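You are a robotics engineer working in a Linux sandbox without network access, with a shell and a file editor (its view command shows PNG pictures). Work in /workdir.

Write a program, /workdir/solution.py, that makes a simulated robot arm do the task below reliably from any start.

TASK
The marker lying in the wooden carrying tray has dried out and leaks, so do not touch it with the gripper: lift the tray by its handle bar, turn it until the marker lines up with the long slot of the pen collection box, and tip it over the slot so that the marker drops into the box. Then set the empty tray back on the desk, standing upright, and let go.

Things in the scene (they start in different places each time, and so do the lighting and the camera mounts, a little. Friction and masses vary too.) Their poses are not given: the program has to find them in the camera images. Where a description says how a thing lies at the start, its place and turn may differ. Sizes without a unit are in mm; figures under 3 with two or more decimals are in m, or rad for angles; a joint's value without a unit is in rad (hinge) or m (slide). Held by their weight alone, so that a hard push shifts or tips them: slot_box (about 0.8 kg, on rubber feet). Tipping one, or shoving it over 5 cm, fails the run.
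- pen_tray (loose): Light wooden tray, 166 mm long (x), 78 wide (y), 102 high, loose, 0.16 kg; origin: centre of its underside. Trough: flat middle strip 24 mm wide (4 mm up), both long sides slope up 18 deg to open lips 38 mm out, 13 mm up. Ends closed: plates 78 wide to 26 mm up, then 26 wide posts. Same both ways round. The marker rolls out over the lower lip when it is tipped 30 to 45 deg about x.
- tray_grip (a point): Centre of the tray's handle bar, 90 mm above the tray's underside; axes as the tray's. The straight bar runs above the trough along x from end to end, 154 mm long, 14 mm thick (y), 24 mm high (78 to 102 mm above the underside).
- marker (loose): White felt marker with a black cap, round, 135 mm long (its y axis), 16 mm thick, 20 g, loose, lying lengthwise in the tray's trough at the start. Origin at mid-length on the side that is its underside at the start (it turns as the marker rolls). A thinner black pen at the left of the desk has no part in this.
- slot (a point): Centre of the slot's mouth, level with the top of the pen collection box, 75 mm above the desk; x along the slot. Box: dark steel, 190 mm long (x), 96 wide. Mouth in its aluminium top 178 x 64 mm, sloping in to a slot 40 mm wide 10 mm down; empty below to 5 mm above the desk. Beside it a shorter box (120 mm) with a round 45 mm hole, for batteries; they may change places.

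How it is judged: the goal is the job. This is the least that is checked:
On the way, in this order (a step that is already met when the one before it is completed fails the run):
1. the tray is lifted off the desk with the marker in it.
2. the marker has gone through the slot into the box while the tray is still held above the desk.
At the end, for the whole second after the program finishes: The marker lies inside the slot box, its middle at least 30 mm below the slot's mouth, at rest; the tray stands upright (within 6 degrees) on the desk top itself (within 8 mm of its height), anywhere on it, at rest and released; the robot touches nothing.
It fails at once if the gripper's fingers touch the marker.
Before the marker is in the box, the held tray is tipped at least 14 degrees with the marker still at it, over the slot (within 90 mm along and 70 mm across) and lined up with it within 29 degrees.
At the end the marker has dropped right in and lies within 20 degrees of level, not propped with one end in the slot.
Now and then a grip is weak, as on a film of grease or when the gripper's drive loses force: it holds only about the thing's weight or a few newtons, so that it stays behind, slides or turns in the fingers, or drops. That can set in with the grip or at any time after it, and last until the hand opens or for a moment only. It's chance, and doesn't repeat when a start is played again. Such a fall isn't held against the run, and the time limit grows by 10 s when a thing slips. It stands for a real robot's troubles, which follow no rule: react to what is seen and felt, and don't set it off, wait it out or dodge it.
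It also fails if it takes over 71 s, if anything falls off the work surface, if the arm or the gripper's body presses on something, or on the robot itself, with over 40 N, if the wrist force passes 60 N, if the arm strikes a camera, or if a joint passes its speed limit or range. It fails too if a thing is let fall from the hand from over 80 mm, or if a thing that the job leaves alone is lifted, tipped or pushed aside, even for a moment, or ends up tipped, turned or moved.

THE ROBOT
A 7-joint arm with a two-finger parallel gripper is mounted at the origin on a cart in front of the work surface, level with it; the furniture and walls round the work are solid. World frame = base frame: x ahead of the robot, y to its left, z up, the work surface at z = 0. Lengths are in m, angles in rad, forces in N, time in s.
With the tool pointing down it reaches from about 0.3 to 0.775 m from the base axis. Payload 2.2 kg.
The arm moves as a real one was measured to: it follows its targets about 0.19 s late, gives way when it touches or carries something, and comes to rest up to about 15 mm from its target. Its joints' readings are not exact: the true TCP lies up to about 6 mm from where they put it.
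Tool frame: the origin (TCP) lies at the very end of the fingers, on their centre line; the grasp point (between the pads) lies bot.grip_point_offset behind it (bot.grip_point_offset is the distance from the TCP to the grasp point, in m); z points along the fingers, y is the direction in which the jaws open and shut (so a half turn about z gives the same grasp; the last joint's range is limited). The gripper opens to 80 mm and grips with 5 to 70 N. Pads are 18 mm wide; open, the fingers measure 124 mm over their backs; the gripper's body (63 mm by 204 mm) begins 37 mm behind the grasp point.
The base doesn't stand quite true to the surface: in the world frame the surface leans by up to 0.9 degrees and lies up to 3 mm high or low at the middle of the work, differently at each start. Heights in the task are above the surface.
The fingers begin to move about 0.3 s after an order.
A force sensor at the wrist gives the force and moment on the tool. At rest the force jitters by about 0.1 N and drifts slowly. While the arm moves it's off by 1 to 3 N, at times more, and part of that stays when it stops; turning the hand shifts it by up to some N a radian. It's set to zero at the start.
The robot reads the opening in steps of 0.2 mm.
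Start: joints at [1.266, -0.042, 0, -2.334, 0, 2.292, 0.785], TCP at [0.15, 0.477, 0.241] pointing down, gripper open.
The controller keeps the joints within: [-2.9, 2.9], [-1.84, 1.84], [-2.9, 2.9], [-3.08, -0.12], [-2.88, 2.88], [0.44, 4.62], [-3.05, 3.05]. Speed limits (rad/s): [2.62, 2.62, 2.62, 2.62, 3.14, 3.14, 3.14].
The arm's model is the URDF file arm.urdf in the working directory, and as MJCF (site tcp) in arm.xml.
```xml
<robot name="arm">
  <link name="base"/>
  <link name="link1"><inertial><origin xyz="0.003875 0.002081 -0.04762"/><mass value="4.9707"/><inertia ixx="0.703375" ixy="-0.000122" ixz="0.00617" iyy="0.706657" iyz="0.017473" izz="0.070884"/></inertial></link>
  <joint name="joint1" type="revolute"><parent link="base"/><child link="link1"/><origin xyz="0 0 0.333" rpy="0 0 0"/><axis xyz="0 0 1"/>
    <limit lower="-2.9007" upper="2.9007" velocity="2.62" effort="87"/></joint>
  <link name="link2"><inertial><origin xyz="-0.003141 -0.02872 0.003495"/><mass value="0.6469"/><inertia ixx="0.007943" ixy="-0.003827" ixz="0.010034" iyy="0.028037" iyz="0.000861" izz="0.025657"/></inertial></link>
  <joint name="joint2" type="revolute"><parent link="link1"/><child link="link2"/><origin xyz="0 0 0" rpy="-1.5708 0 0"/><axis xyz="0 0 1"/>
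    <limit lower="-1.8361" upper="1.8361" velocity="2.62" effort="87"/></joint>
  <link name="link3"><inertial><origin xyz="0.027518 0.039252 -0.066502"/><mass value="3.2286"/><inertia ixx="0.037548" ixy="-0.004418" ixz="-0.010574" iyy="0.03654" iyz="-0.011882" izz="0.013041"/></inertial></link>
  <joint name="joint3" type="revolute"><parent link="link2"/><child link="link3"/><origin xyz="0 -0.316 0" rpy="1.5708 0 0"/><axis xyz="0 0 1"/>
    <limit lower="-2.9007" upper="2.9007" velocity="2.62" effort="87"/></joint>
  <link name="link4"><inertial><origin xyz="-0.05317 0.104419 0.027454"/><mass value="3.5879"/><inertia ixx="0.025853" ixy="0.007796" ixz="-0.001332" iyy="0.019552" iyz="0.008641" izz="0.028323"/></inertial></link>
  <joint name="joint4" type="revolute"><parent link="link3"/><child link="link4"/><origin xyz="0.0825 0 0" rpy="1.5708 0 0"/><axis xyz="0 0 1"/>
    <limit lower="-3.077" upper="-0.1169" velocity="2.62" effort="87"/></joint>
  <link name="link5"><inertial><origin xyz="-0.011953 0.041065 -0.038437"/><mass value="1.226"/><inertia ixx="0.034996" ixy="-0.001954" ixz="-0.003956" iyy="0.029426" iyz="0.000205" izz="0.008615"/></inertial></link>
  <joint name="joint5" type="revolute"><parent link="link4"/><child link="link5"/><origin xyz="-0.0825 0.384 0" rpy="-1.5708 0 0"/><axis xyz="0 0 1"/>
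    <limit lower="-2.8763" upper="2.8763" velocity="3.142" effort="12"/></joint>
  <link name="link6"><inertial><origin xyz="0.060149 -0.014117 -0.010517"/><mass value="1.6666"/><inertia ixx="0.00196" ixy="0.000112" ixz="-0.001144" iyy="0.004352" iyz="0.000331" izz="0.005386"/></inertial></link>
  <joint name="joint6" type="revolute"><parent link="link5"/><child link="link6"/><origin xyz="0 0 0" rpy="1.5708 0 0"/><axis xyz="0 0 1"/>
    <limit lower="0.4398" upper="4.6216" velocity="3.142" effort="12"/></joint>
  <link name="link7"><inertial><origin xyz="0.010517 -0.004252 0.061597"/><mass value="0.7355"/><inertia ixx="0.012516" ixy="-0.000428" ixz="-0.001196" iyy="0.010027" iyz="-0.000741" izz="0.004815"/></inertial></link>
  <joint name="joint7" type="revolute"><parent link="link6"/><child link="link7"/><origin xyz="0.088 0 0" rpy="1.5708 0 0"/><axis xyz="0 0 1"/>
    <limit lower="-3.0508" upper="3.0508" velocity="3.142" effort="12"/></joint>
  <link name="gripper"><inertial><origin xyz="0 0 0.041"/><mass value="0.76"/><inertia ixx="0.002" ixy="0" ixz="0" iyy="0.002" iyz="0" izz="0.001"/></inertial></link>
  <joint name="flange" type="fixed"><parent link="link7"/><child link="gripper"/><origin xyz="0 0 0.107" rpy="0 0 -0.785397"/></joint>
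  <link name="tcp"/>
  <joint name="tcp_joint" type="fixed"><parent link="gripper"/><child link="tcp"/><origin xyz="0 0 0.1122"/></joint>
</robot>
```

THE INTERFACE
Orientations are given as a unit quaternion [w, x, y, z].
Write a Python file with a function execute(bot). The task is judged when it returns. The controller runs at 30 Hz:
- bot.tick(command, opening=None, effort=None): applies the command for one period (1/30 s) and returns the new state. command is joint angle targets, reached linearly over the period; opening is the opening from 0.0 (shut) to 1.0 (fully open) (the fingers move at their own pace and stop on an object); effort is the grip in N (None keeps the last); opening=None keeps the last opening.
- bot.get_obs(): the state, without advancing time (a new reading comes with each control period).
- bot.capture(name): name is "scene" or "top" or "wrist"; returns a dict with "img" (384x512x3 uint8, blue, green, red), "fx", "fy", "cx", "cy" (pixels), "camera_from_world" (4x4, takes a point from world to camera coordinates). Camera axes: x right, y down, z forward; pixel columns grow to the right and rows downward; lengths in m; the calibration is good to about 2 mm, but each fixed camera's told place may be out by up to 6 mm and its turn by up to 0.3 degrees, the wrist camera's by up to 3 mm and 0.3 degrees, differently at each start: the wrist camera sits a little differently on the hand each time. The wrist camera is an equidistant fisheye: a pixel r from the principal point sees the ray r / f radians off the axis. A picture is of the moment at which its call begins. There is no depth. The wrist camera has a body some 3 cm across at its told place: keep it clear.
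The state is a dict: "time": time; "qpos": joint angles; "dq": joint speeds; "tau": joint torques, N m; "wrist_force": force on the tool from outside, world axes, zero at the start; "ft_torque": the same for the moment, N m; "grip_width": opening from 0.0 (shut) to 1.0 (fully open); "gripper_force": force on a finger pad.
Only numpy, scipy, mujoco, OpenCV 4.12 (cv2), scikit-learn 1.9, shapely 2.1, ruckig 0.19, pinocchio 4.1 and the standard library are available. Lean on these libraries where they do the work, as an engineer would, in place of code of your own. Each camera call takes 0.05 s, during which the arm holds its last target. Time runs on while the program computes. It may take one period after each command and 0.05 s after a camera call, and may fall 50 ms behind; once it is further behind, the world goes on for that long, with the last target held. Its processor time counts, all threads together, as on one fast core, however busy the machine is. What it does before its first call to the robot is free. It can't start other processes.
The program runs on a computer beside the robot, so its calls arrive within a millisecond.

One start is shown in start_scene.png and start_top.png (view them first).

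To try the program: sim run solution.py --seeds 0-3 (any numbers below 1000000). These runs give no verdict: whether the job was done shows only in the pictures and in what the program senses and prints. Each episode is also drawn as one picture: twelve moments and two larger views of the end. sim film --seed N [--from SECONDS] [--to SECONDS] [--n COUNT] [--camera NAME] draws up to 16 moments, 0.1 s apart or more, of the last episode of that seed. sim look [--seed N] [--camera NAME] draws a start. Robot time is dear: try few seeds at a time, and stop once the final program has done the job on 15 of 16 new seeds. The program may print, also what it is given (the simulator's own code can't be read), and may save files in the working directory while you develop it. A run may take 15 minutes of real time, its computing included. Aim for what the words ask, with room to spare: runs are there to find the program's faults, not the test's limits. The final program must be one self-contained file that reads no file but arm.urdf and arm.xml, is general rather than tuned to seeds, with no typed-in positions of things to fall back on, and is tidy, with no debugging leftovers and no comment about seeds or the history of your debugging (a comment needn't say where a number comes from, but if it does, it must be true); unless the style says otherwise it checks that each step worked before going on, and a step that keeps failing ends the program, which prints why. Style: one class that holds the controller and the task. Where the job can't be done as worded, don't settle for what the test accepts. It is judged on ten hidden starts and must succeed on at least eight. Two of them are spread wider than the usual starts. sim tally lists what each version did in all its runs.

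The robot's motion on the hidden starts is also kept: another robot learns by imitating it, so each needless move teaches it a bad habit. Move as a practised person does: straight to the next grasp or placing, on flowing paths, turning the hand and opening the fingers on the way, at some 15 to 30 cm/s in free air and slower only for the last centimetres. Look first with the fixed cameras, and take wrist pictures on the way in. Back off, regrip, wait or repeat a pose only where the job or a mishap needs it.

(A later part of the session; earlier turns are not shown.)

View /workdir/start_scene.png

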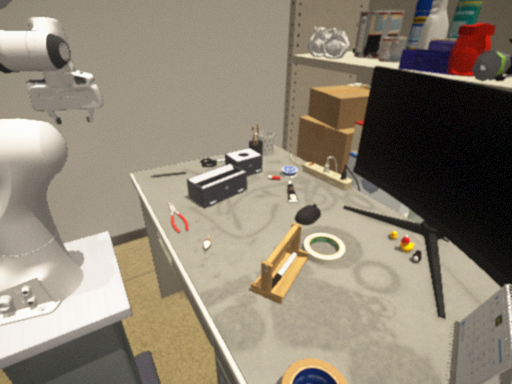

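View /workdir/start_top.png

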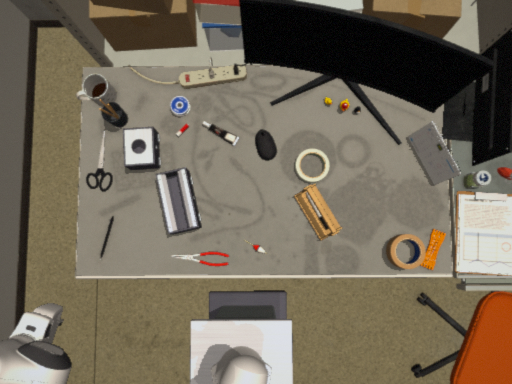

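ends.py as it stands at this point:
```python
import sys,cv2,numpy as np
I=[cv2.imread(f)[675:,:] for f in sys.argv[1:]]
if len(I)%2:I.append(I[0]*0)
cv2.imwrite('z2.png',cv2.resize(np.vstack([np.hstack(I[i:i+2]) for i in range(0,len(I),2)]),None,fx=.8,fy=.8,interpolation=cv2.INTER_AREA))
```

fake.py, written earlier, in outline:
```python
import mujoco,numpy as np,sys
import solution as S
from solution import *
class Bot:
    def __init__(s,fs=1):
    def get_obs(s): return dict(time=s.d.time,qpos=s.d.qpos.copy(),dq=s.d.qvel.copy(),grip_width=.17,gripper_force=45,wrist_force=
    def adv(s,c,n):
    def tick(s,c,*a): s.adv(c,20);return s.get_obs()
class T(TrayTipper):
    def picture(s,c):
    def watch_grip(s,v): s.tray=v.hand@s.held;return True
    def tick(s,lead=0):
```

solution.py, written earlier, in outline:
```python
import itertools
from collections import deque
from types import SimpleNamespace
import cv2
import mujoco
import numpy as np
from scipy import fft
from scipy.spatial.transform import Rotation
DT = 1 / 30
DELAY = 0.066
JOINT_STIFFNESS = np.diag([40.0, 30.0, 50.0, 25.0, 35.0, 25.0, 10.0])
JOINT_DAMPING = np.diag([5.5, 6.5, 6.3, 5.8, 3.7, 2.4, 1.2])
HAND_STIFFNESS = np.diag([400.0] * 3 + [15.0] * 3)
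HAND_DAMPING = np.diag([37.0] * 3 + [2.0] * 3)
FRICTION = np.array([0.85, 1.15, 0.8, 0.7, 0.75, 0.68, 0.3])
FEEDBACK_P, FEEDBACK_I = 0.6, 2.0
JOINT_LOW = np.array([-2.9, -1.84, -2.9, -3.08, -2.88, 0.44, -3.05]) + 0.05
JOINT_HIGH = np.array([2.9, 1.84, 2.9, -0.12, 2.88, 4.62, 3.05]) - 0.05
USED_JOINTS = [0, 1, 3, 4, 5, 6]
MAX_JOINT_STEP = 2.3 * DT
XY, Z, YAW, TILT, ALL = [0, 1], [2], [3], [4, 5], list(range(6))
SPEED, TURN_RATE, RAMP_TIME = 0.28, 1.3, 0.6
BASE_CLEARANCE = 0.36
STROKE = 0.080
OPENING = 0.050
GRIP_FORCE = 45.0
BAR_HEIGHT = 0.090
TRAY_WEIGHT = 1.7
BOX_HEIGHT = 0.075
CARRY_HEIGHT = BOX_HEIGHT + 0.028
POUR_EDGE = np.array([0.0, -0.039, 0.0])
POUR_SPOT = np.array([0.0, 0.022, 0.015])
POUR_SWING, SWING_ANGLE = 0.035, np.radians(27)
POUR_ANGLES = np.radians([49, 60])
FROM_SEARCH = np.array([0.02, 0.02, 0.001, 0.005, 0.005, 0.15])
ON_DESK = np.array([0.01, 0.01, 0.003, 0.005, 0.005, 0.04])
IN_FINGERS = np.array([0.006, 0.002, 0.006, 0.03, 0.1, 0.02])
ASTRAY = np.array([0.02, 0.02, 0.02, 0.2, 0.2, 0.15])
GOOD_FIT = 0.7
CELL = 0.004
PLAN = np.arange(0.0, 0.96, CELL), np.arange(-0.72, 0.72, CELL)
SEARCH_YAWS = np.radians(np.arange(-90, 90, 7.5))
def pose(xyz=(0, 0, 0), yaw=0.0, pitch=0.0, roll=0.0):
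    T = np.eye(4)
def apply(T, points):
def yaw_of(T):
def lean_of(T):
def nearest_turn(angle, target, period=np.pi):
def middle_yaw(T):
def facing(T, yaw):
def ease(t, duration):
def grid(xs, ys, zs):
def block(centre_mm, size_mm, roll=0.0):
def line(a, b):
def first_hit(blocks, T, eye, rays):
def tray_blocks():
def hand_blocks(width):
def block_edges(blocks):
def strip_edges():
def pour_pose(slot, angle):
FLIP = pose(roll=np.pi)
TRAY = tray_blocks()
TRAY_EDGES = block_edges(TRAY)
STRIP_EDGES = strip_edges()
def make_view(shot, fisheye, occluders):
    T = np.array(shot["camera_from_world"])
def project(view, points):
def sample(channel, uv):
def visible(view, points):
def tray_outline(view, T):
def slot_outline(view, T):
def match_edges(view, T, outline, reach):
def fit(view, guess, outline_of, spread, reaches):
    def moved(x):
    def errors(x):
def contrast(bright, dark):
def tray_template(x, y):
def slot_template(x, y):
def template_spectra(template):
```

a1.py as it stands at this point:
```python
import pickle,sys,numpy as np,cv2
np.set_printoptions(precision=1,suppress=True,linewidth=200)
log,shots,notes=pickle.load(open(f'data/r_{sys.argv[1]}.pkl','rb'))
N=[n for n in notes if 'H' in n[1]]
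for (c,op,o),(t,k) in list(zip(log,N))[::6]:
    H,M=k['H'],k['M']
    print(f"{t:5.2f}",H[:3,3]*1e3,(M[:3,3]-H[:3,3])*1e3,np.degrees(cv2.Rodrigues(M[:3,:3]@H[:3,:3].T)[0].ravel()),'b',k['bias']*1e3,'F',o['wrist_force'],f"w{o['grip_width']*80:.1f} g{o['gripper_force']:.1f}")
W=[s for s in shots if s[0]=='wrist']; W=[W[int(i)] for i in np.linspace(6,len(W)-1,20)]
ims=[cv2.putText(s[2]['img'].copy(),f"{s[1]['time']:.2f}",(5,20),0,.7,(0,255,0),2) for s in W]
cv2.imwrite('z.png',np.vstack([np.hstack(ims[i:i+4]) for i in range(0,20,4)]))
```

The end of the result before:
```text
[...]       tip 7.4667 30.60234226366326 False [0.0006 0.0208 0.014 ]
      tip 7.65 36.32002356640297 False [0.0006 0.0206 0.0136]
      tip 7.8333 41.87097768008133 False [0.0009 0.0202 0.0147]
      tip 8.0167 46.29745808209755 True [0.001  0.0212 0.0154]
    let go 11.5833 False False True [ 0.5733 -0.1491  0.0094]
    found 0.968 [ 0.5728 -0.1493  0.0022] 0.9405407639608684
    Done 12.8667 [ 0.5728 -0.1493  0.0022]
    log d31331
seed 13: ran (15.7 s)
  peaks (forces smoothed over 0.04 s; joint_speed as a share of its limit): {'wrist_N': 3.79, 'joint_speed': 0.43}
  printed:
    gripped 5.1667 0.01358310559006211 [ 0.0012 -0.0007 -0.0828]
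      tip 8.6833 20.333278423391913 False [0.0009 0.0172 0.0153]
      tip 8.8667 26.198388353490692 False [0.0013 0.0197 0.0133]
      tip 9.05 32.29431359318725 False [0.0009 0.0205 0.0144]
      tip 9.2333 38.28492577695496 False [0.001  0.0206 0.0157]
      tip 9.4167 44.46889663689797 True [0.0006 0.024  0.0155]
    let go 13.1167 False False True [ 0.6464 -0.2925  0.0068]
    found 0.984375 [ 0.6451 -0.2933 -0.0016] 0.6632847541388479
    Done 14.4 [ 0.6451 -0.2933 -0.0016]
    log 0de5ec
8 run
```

```bash
cd /workdir; cat > a5.py <<'E'
import pickle,sys,numpy as np,cv2
from scipy.spatial.transform import Rotation
np.set_printoptions(precision=1,suppress=True,linewidth=200)
log,shots,notes=pickle.load(open(f'data/r_{sys.argv[1]}.pkl','rb'));a,b=map(float,sys.argv[2:4]);st=int(sys.argv[4]) if len(sys.argv)>4 else 2
def sh(T): return None if T is None else np.r_[T[:3,3]*1e3,np.degrees(Rotation.from_matrix(T[:3,:3]).as_euler('xyz'))]
for (c,op,o),(t,k) in list(zip(log,notes))[::st]:
    if a<t<b: print(f"{t:5.2f}",sh(k['M']),'F',o['wrist_force'],f"w{o['grip_width']*80:.1f} g{o['gripper_force']:.1f}",sh(k['held']))
W=[s for s in shots if a<s[1]['time']<b]; W=[W[int(i)] for i in np.linspace(0,len(W)-1,16)]
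ims=[cv2.putText(s[2]['img'].copy(),f"{s[1]['time']:.2f}",(5,20),0,.7,(0,255,0),2) for s in W]
cv2.imwrite('z.png',cv2.resize(np.vstack([np.hstack(ims[i:i+4]) for i in range(0,16,4)]),None,fx=.75,fy=.75,interpolation=cv2.INTER_AREA))
E
python3 a5.py 9f3125 7 11.7; ls pics
```

View /workdir/z.png

```text
 7.08 [581.9  92.6 181.4  25.1   0.1 -14. ] F [-0.7 -0.5 -1.4] w13.8 g18.5 [  0.9   1.2 -83.4  -0.4   0.3   0.7]
 7.15 [581.3  90.1 181.1  27.    0.2 -14. ] F [-0.7 -0.7 -1.1] w13.8 g18.5 [  0.9   1.2 -83.4  -0.4   0.3   0.7]
 7.27 [579.9  86.1 181.3  30.6   0.3 -14. ] F [ 0.1 -0.3 -1.3] w13.8 g18.5 [  0.8   1.1 -83.3  -0.4   0.3   0.7]
 7.33 [579.2  83.  181.5  32.5   0.2 -14. ] F [ 0.5 -0.2 -2. ] w13.8 g18.5 [  0.8   1.1 -83.3  -0.4   0.3   0.7]
 7.45 [578.2  77.9 181.8  36.2   0.2 -14. ] F [-0.5 -0.6 -2. ] w13.8 g18.5 [  0.8   1.1 -83.4  -0.5   0.3   0.7]
 7.52 [577.8  74.5 181.2  38.    0.2 -14. ] F [-0.4 -0.6 -1.2] w13.8 g18.5 [  0.8   1.1 -83.4  -0.5   0.3   0.7]
 7.63 [576.4  69.4 179.   41.6   0.3 -14. ] F [ 0.4  0.1 -2.1] w13.8 g18.5 [  0.9   1.1 -83.6  -0.5   0.3   0.7]
 7.70 [575.5  66.3 177.3  43.4   0.3 -14. ] F [ 0.1 -0.3 -1.5] w13.8 g18.5 [  0.9   1.1 -83.6  -0.5   0.3   0.7]
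 7.87 [573.5  61.2 175.1  47.3   0.3 -14. ] F [ 0.2 -0.1 -1.5] w13.8 g18.5 [  1.2   1.  -84.1  -0.7   0.2   0.5]
 7.93 [573.1  59.7 175.4  48.3   0.3 -14. ] F [-0.6 -1.2 -3. ] w13.8 g18.5 [  1.2   1.  -84.1  -0.7   0.2   0.5]
 8.00 [573.4  59.3 177.   48.7   0.2 -14.1] F [ 0.1 -2.6 -2.2] w13.8 g18.5 [  1.2   1.  -84.1  -0.7   0.2   0.5]
 8.07 [573.8  60.8 180.2  48.5   0.1 -14.3] F [-0.5 -1.  -1.9] w13.8 g18.5 [  1.2   1.  -84.1  -0.7   0.2   0.5]
 8.18 [574.8  66.  185.8  46.5  -0.3 -15. ] F [-0.4 -1.1 -2.2] w13.8 g18.5 [  0.9   1.  -83.   -0.4   0.2   0.7]
 8.25 [575.5  70.5 188.2  44.7  -0.4 -15.3] F [-0.8 -1.9 -1.5] w13.8 g18.5 [  0.9   1.  -83.   -0.4   0.2   0.7]
 8.32 [576.8  75.3 189.1  41.9  -0.4 -15.5] F [-1.2 -1.1 -2.2] w13.8 g18.5 [  0.9   1.  -83.   -0.4   0.2   0.7]
 8.43 [580.5  86.  189.5  35.8  -0.3 -15.6] F [-1.1 -1.2 -1.9] w13.8 g18.5 [  0.9   1.1 -82.6  -0.3   0.1   0.7]
 8.50 [583.8  94.5 190.4  32.6  -0.3 -15.7] F [-0.6 -0.1 -1.3] w13.8 g18.5 [  0.9   1.1 -82.6  -0.3   0.1   0.7]
 8.57 [587.4 103.1 191.   29.3  -0.2 -15.7] F [-0.7 -0.4 -1.4] w13.8 g18.5 [  0.9   1.1 -82.6  -0.3   0.1   0.7]
 8.63 [592.  112.3 191.5  25.7  -0.2 -15.8] F [ 0.6 -1.2 -0.9] w13.8 g18.5 [  0.9   1.1 -82.6  -0.3   0.1   0.7]
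 8.75 [601.8 131.2 191.9  19.4  -0.3 -16. ] F [ 0.5 -0.5 -0.5] w13.8 g18.5 [  0.8   1.  -83.1  -0.5   0.3   0.7]
 8.82 [607.1 142.8 191.4  16.4  -0.5 -16. ] F [-0.4 -0.7 -0.5] w13.8 g18.5 [  0.8   1.  -83.1  -0.5   0.3   0.7]
 8.88 [611.2 153.5 190.   12.9  -0.3 -15.9] F [ 1.1 -1.1 -0.8] w13.8 g18.5 [  0.8   1.  -83.1  -0.5   0.3   0.7]
 9.00 [618.7 171.4 187.5   7.   -0.2 -16. ] F [ 0.6  0.7 -1.8] w13.8 g18.5 [  0.8   1.1 -83.5  -0.4   0.3   0.8]
 9.07 [623.3 181.2 186.3   4.6  -0.3 -16.1] F [-0.3  0.7 -1.5] w13.8 g18.5 [  0.8   1.1 -83.5  -0.4   0.3   0.8]
 9.13 [627.5 189.6 185.2   2.8  -0.4 -16.1] F [ 0.9 -0.  -1.9] w13.8 g18.5 [  0.8   1.1 -83.5  -0.4   0.3   0.8]
 9.20 [631.2 196.5 184.3   1.6  -0.4 -16.1] F [ 0.6  0.4 -2.2] w13.8 g18.5 [  0.8   1.1 -83.5  -0.4   0.3   0.8]
 9.32 [636.6 205.  183.7   0.6  -0.3 -16.2] F [ 0.2  0.  -1.5] w13.8 g18.5 [  0.8   1.2 -83.6  -0.4   0.3   0.8]
 9.38 [638.7 208.2 183.6   0.4  -0.3 -16.2] F [-0.2  0.2 -1.1] w13.8 g18.5 [  0.8   1.2 -83.6  -0.4   0.3   0.8]
 9.45 [640.4 210.7 183.    0.4  -0.4 -16.2] F [-0.4 -0.2 -0.4] w13.8 g18.5 [  0.8   1.2 -83.6  -0.4   0.3   0.8]
 9.57 [641.4 213.2 176.2   0.4  -0.2 -16.1] F [-0.3  0.4 -0.1] w13.8 g18.5 [  0.8   1.2 -83.5  -0.3   0.3   0.7]
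 9.63 [641.6 213.8 168.1   0.3  -0.2 -16.1] F [-0.4  0.1  0.2] w13.8 g18.5 [  0.8   1.2 -83.5  -0.3   0.3   0.7]
 9.70 [642.1 214.1 157.3   0.3  -0.2 -16.1] F [-0.3 -0.  -0.4] w13.8 g18.5 [  0.8   1.2 -83.5  -0.3   0.3   0.7]
 9.77 [642.5 214.2 144.3   0.4  -0.2 -16.1] F [ 0.2 -0.5 -1.5] w13.8 g18.5 [  0.8   1.2 -83.5  -0.3   0.3   0.7]
 9.88 [642.9 214.3 120.4   0.4  -0.3 -16.1] F [ 1.  -0.6 -2.3] w13.8 g18.5 [  0.9   1.2 -83.8  -0.5   0.2   0.7]
 9.95 [642.7 214.3 109.    0.4  -0.2 -16.1] F [ 0.3 -1.1 -1.7] w13.8 g18.5 [  0.9   1.2 -83.8  -0.5   0.2   0.7]
10.02 [642.6 214.2 100.4   0.4  -0.2 -16.1] F [ 0.1  0.6 -2.5] w13.8 g18.5 [  0.9   1.2 -83.8  -0.5   0.2   0.7]
10.13 [642.3 214.2  91.3   0.4  -0.2 -16.1] F [ 0.2 -0.1 -2.2] w13.8 g18.5 [  0.9   1.2 -83.6  -0.4   0.3   0.7]
10.20 [642.2 214.2  88.2   0.4  -0.2 -16.1] F [-0.5 -0.7 -2. ] w13.8 g18.5 [  0.9   1.2 -83.6  -0.4   0.3   0.7]
10.27 [642.3 214.3  86.1   0.4  -0.3 -16.1] F [-0.4 -1.   1.2] w13.8 g18.5 [  0.9   1.2 -83.6  -0.4   0.3   0.7]
10.33 [642.5 214.4  85.3   0.4  -0.3 -16.1] F [-0.7 -1.   1.2] w13.8 g18.5 [  0.9   1.2 -83.6  -0.4   0.3   0.7]
10.45 [642.5 214.4  85.3   0.4  -0.3 -16.1] F [-0.2 -0.9  0.3] w13.8 g18.5 None
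10.52 [642.4 214.3  85.1   0.4  -0.3 -16.1] F [ 0.2 -0.6  2. ] w13.8 g18.5 None
10.58 [642.3 214.3  84.7   0.4  -0.3 -16.1] F [-1.2 -0.7  4.9] w13.6 g45.0 None
10.65 [642.3 214.3  84.8   0.4  -0.3 -16.1] F [-0.8 -1.   4.9] w13.6 g45.0 None
10.72 [642.2 214.4  84.6   0.4  -0.3 -16.1] F [-0.5 -0.3  0.9] w14.8 g0.0 None
10.78 [641.8 214.3  82.7   0.4  -0.2 -16.1] F [-0.5 -0.6  0.5] w19.9 g0.0 None
10.85 [641.  214.1  79.8   0.3  -0.1 -16.1] F [-0.5 -0.   0.3] w25.9 g0.0 None
10.92 [640.2 213.8  77.2   0.2   0.1 -16.1] F [ 0.1 -0.1 -0.6] w32.6 g0.0 None
10.98 [639.9 213.7  76.3   0.1   0.1 -16.1] F [-0.5 -0.3 -1. ] w39.1 g0.0 None
11.05 [640.5 213.9  77.9   0.2   0.  -16.1] F [-0.5  0.  -1.3] w45.8 g0.0 None
11.12 [642.2 214.5  82.7   0.4  -0.3 -16.1] F [-0.4  0.4 -2.2] w48.9 g0.0 None
11.18 [643.9 215.1  90.9   0.7  -0.6 -16.1] F [-0.8 -0.  -0.9] w49.7 g0.0 None
11.25 [644.6 215.4 101.6   0.7  -0.7 -16.1] F [-1.2 -0.6  0.2] w49.9 g0.0 None
11.32 [644.5 215.3 113.5   0.7  -0.6 -16. ] F [ 0.2 -1.2  0.1] w50.1 g0.0 None
11.38 [643.9 215.2 125.    0.6  -0.5 -16. ] F [-0.4 -0.5 -0.1] w50.1 g0.0 None
11.45 [643.3 215.  134.4   0.5  -0.5 -16. ] F [-0.2 -0.6  1.2] w50.1 g0.0 None
11.52 [643.  214.9 140.8   0.5  -0.4 -16. ] F [-0.5 -0.5  0.6] w50.1 g0.0 None
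11.58 [643.  214.9 144.    0.5  -0.5 -16. ] F [-0.2 -0.9  0.7] w50.1 g0.0 None
film_14_0.png
film_14_1.png
film_18_2.png
film_18_3.png
film_18_4.png
film_18_5.png
film_26_10.png
film_26_11.png
film_26_12.png
film_26_13.png
film_26_6.png
film_26_7.png
film_26_8.png
film_26_9.png
```

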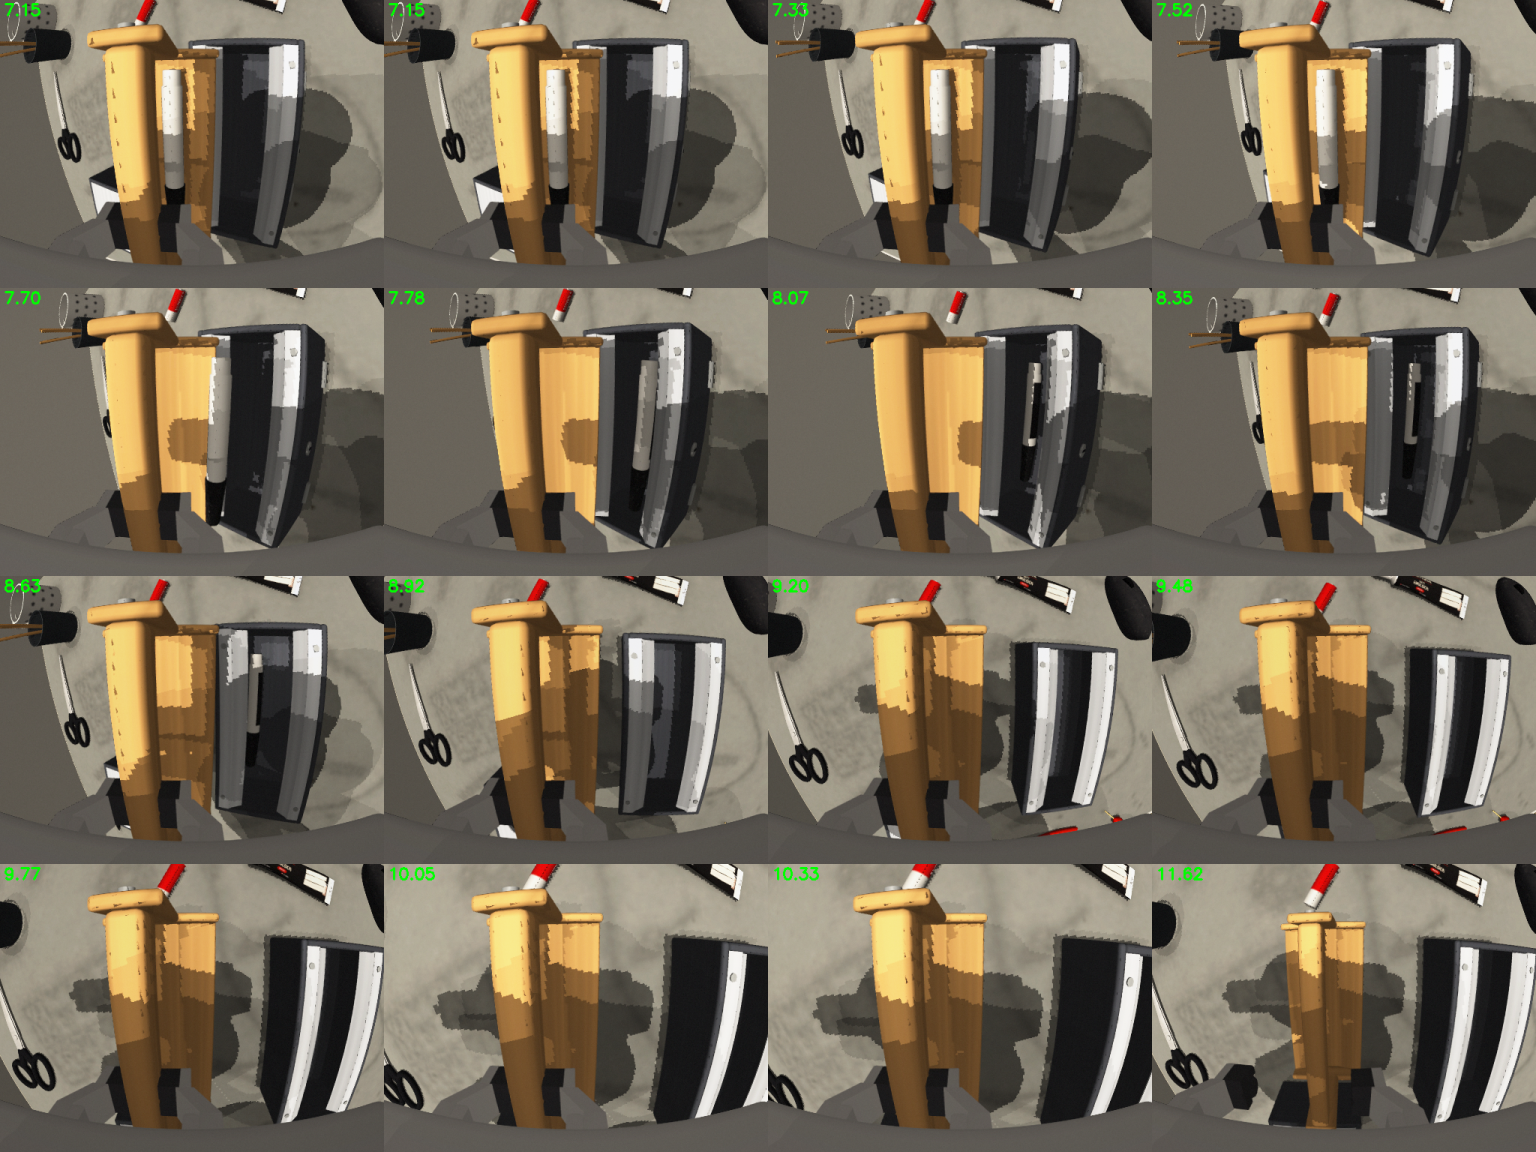

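```bash
cd /workdir; python3 - <<'E'
import pickle,glob,numpy as np,os
for f in sorted(glob.glob('data/r_*.pkl'),key=os.path.getmtime):
    log,shots,notes=pickle.load(open(f,'rb'));g=np.array([l[2]['gripper_force'] for l in log]);t=np.array([l[2]['time'] for l in log]);F=np.array([l[2]['wrist_force'][2] for l in log]);op=np.array([l[1] for l in log])
    i=np.where(np.abs(np.diff(g))>3)[0]+1;k=np.where(np.diff(op)>.1)[0][-1]
    print(f,[(round(float(t[j]),2),round(float(g[j]),1)) for j in i],F[k-14:k+10:2].round(1))
E
python3 ends.py pics/film_26_*
```

View /workdir/z2.png

```text
data/r_37ecb9.pkl [(6.28, 40.2), (17.53, 0.3)] [-1.4 -1.1 -1.5 -0.2 -0.9 -1.5 -0.6 -1.1 -0.8 -0.9 -0.6 -0.4]
data/r_9c269c.pkl [(6.18, 40.1), (19.27, 0.0)] [-0.8 -1.  -0.9 -1.2 -1.3 -1.3 -1.4 -1.5 -1.3 -1.4 -1.3 -1.2]
data/r_9d78ce.pkl [(4.62, 45.0), (13.88, 0.0)] [-2.  -2.8 -3.7 -3.6 -3.4 -2.3 -2.5 -3.2 -3.3  0.3 -1.2 -1.1]
data/r_37895b.pkl [(4.72, 45.0), (12.53, 0.0)] [-3.  -3.5 -3.5 -2.1 -2.  -2.3 -2.2 -2.5 -2.7 -1.8 -1.5 -1.5]
data/r_358012.pkl [(4.85, 45.0), (15.53, 0.0)] [-0.7 -1.6 -2.6 -2.3 -2.2 -1.5 -1.3 -1.6 -0.3  0.2 -0.  -0.1]
data/r_9963d2.pkl [(4.98, 45.0), (15.15, 0.0)] [-1.8 -2.6 -3.6 -2.8 -1.8 -1.5 -1.6 -2.2 -2.3 -1.2 -1.3 -1.1]
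data/r_9f3125.pkl [(4.22, 45.0), (4.42, 22.9), (4.45, 19.5), (10.58, 45.0), (10.72, 0.0)] [-1.5 -2.3 -1.7 -2.5 -2.2 -2.   1.2  1.2  0.3  2.   4.9  4.9]
data/r_5b4315.pkl [(5.05, 44.9), (15.2, 0.0)] [-0.5 -0.3 -2.1 -1.8 -1.9 -0.7 -1.4 -1.2 -1.5 -1.1 -1.1 -1.1]
data/r_0e759e.pkl [(5.05, 45.0), (13.57, 0.0)] [-3.2 -1.8 -3.3 -2.3 -2.9 -2.1 -2.4 -2.1 -2.3 -2.4 -2.3 -2.2]
data/r_14f73a.pkl [(4.38, 45.0), (13.58, 0.0)] [-2.1 -1.4 -1.5 -2.5 -2.5 -1.9 -1.8 -1.9 -0.3  2.   1.9  1.7]
data/r_cfe884.pkl [(4.92, 45.0), (14.3, 0.4)] [-1.9 -3.6 -2.7 -3.2 -2.4 -2.3 -2.4 -2.5 -2.4 -1.9 -1.9 -1.6]
data/r_a572af.pkl [(4.85, 45.0), (13.02, 0.0)] [ 0.1 -1.7 -2.2 -1.7 -2.1 -1.5 -1.2 -2.  -1.6 -0.9 -0.6 -0.8]
data/r_d31331.pkl [(4.35, 45.0), (11.92, 0.0)] [-1.5 -2.3 -3.8 -3.1 -3.  -2.6 -1.5 -1.7 -2.4  0.3 -0.3 -0.6]
data/r_0de5ec.pkl [(5.08, 45.0), (13.45, 0.0)] [-1.2 -2.5 -3.2 -2.7 -1.5 -1.3 -1.7 -2.  -2.4 -1.2 -1.1 -1.1]
```

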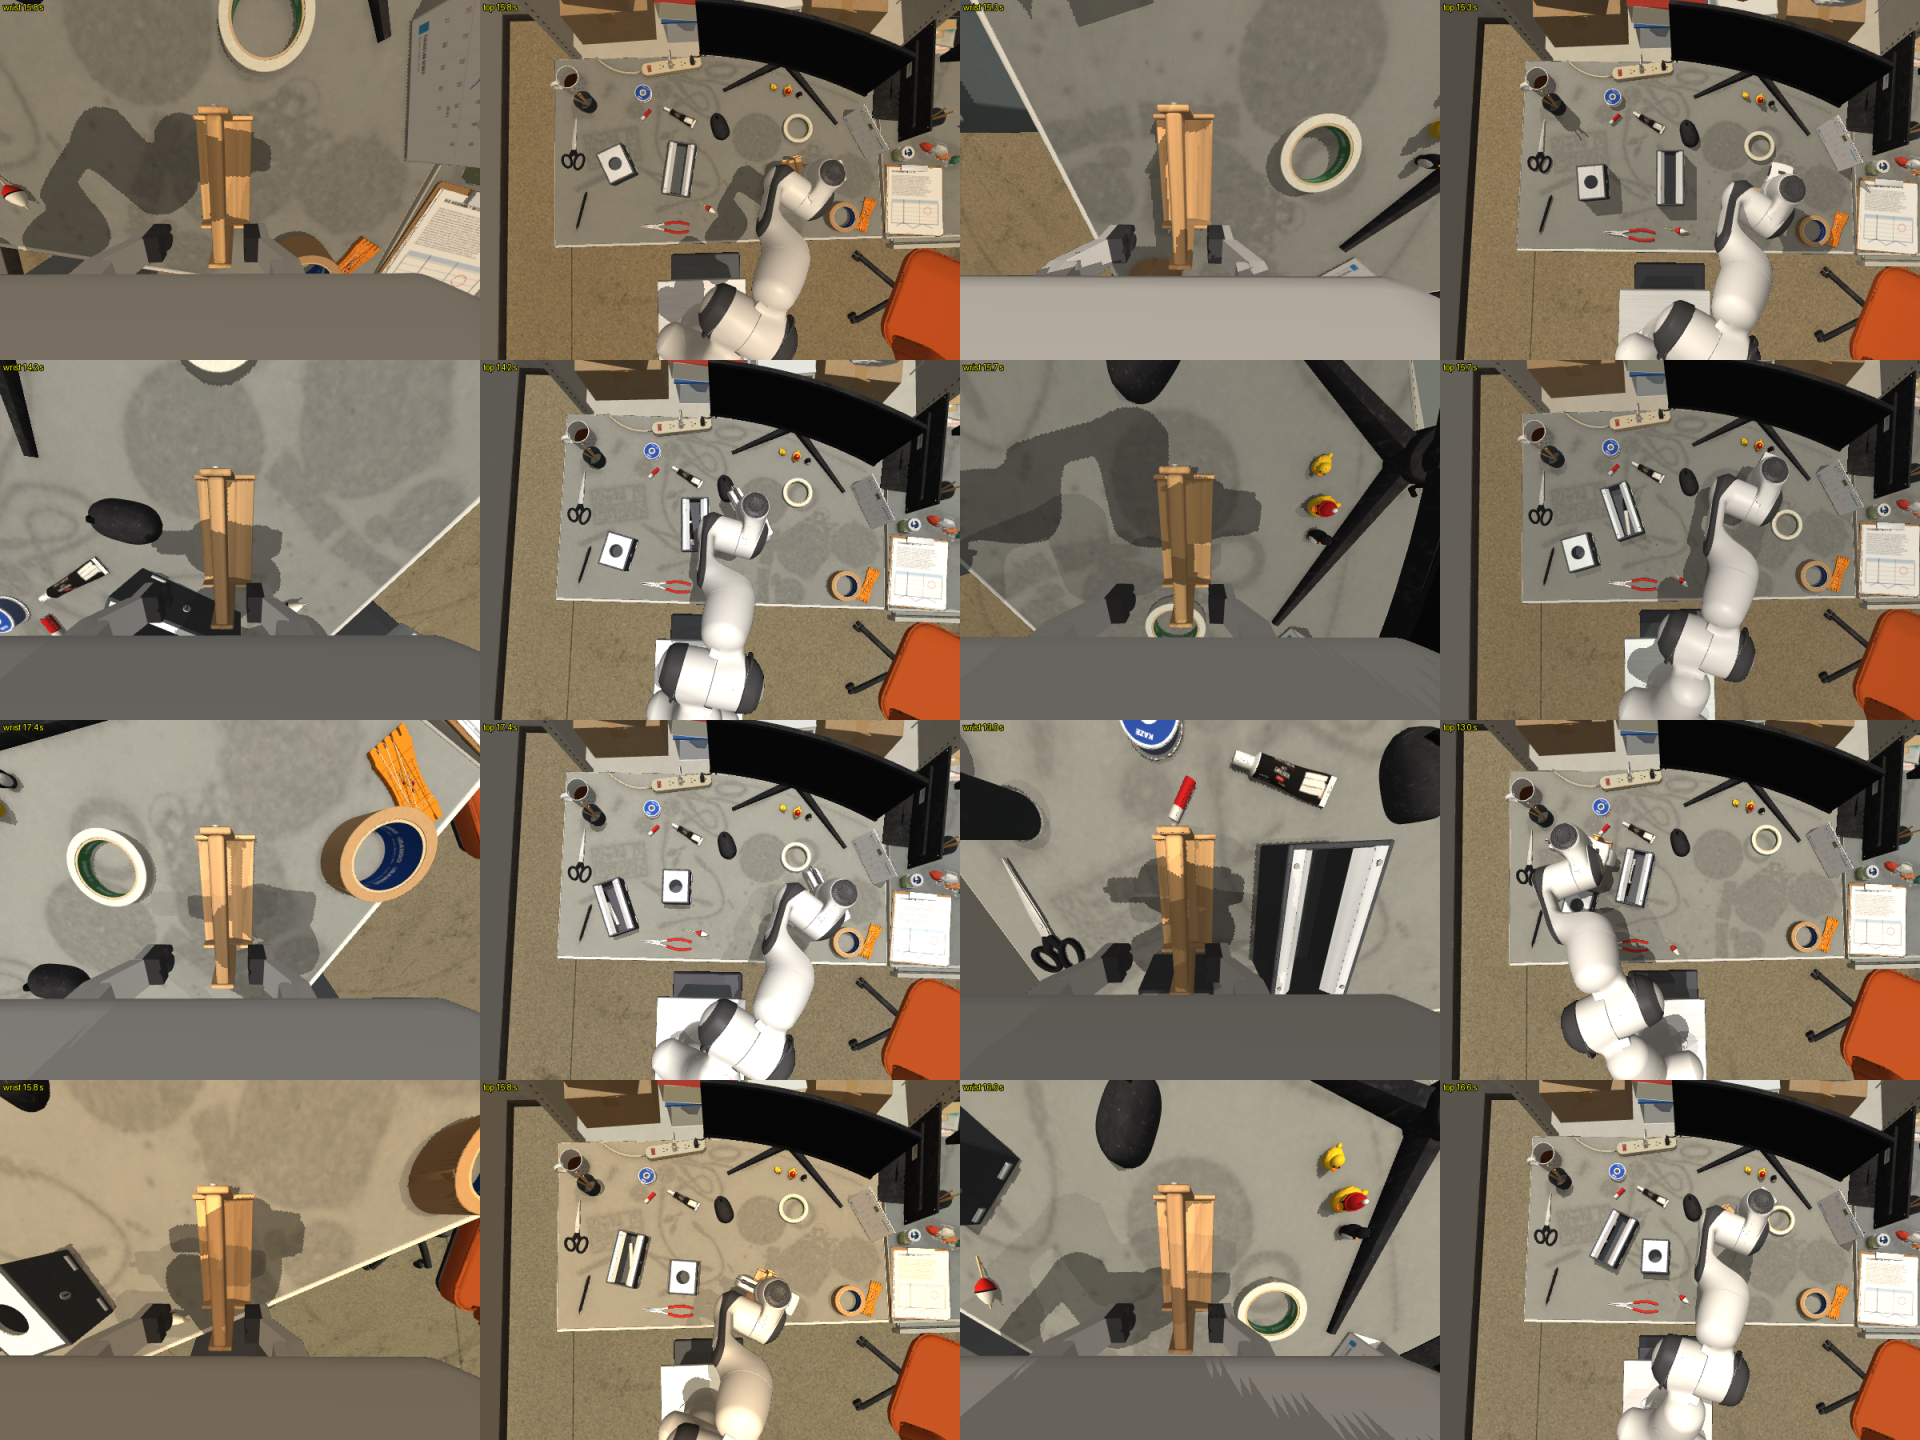

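```bash
cd /workdir; cat > t5.py <<'E'
import pickle,glob,os
from fake import *
import importlib,solution as S2
importlib.reload(S2)
from solution import *
r=T(Bot())
def score(view,slot):
    across=np.arange(-0.036,0.037,0.003)
    pts=grid(np.arange(-0.08,0.081,0.005),across,-0.062)
    eye=apply(np.linalg.inv(slot),view.eye)
    at=lambda z:pts+(eye-pts)*(z+0.062)/(eye[2]+0.062)
    clear=(np.abs(at(-0.01)[:,1])<0.016)&(np.abs(at(-.014)[:,1])<0.016)&(np.abs(at(0)[:,:2])<(0.085,0.028)).all(1)
    P=apply(slot,pts);seen=clear&visible(view,P)
    if seen.sum()<60:return -1,0
    L=sample(view.light,project(view,P))[seen];d=L-np.percentile(L,20)
    return np.sort(d)[-15],seen.sum()
I=[]
for f in sorted(glob.glob('data/r_*.pkl'),key=os.path.getmtime)[2:]:
    log,shots,notes=pickle.load(open(f,'rb'));nt=np.array([n[0] for n in notes]);s='';A=[];last=[]
    for n,o,c in shots[1:]:
        k=notes[np.searchsorted(nt,o['time']+.06).clip(0,len(nt)-1)][1]
        if k['held'] is None or n!='wrist':continue
        H=r.hand(o['qpos']);v=make_view(c,True,[(hand_blocks(.014),H)])
        tr,q=fit(v,H@k['held'],tray_outline,IN_FINGERS,(.012,.005,.002));A.append(q)
        v.occluders.append((TRAY,tr))
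        if lean_of(tr)>.3:
            m=marker_in_trough(v,tr);sc=score(v,k['slot']);s+=f" {np.degrees(lean_of(tr)):.0f}{'T' if m else '-'}{sc[0]:.2f}"
            if not m:last.append(c['img'])
    I.append(last[min(2,len(last)-1)])
    print(f[7:13],np.sort(A)[[0,1,2,len(A)//2]],s)
cv2.imwrite('z.png',np.vstack([np.hstack([a[:,100:480] for a in I[i:i+4]]) for i in (0,4,8)]))
E
python3 t5.py
```

View /workdir/z.png

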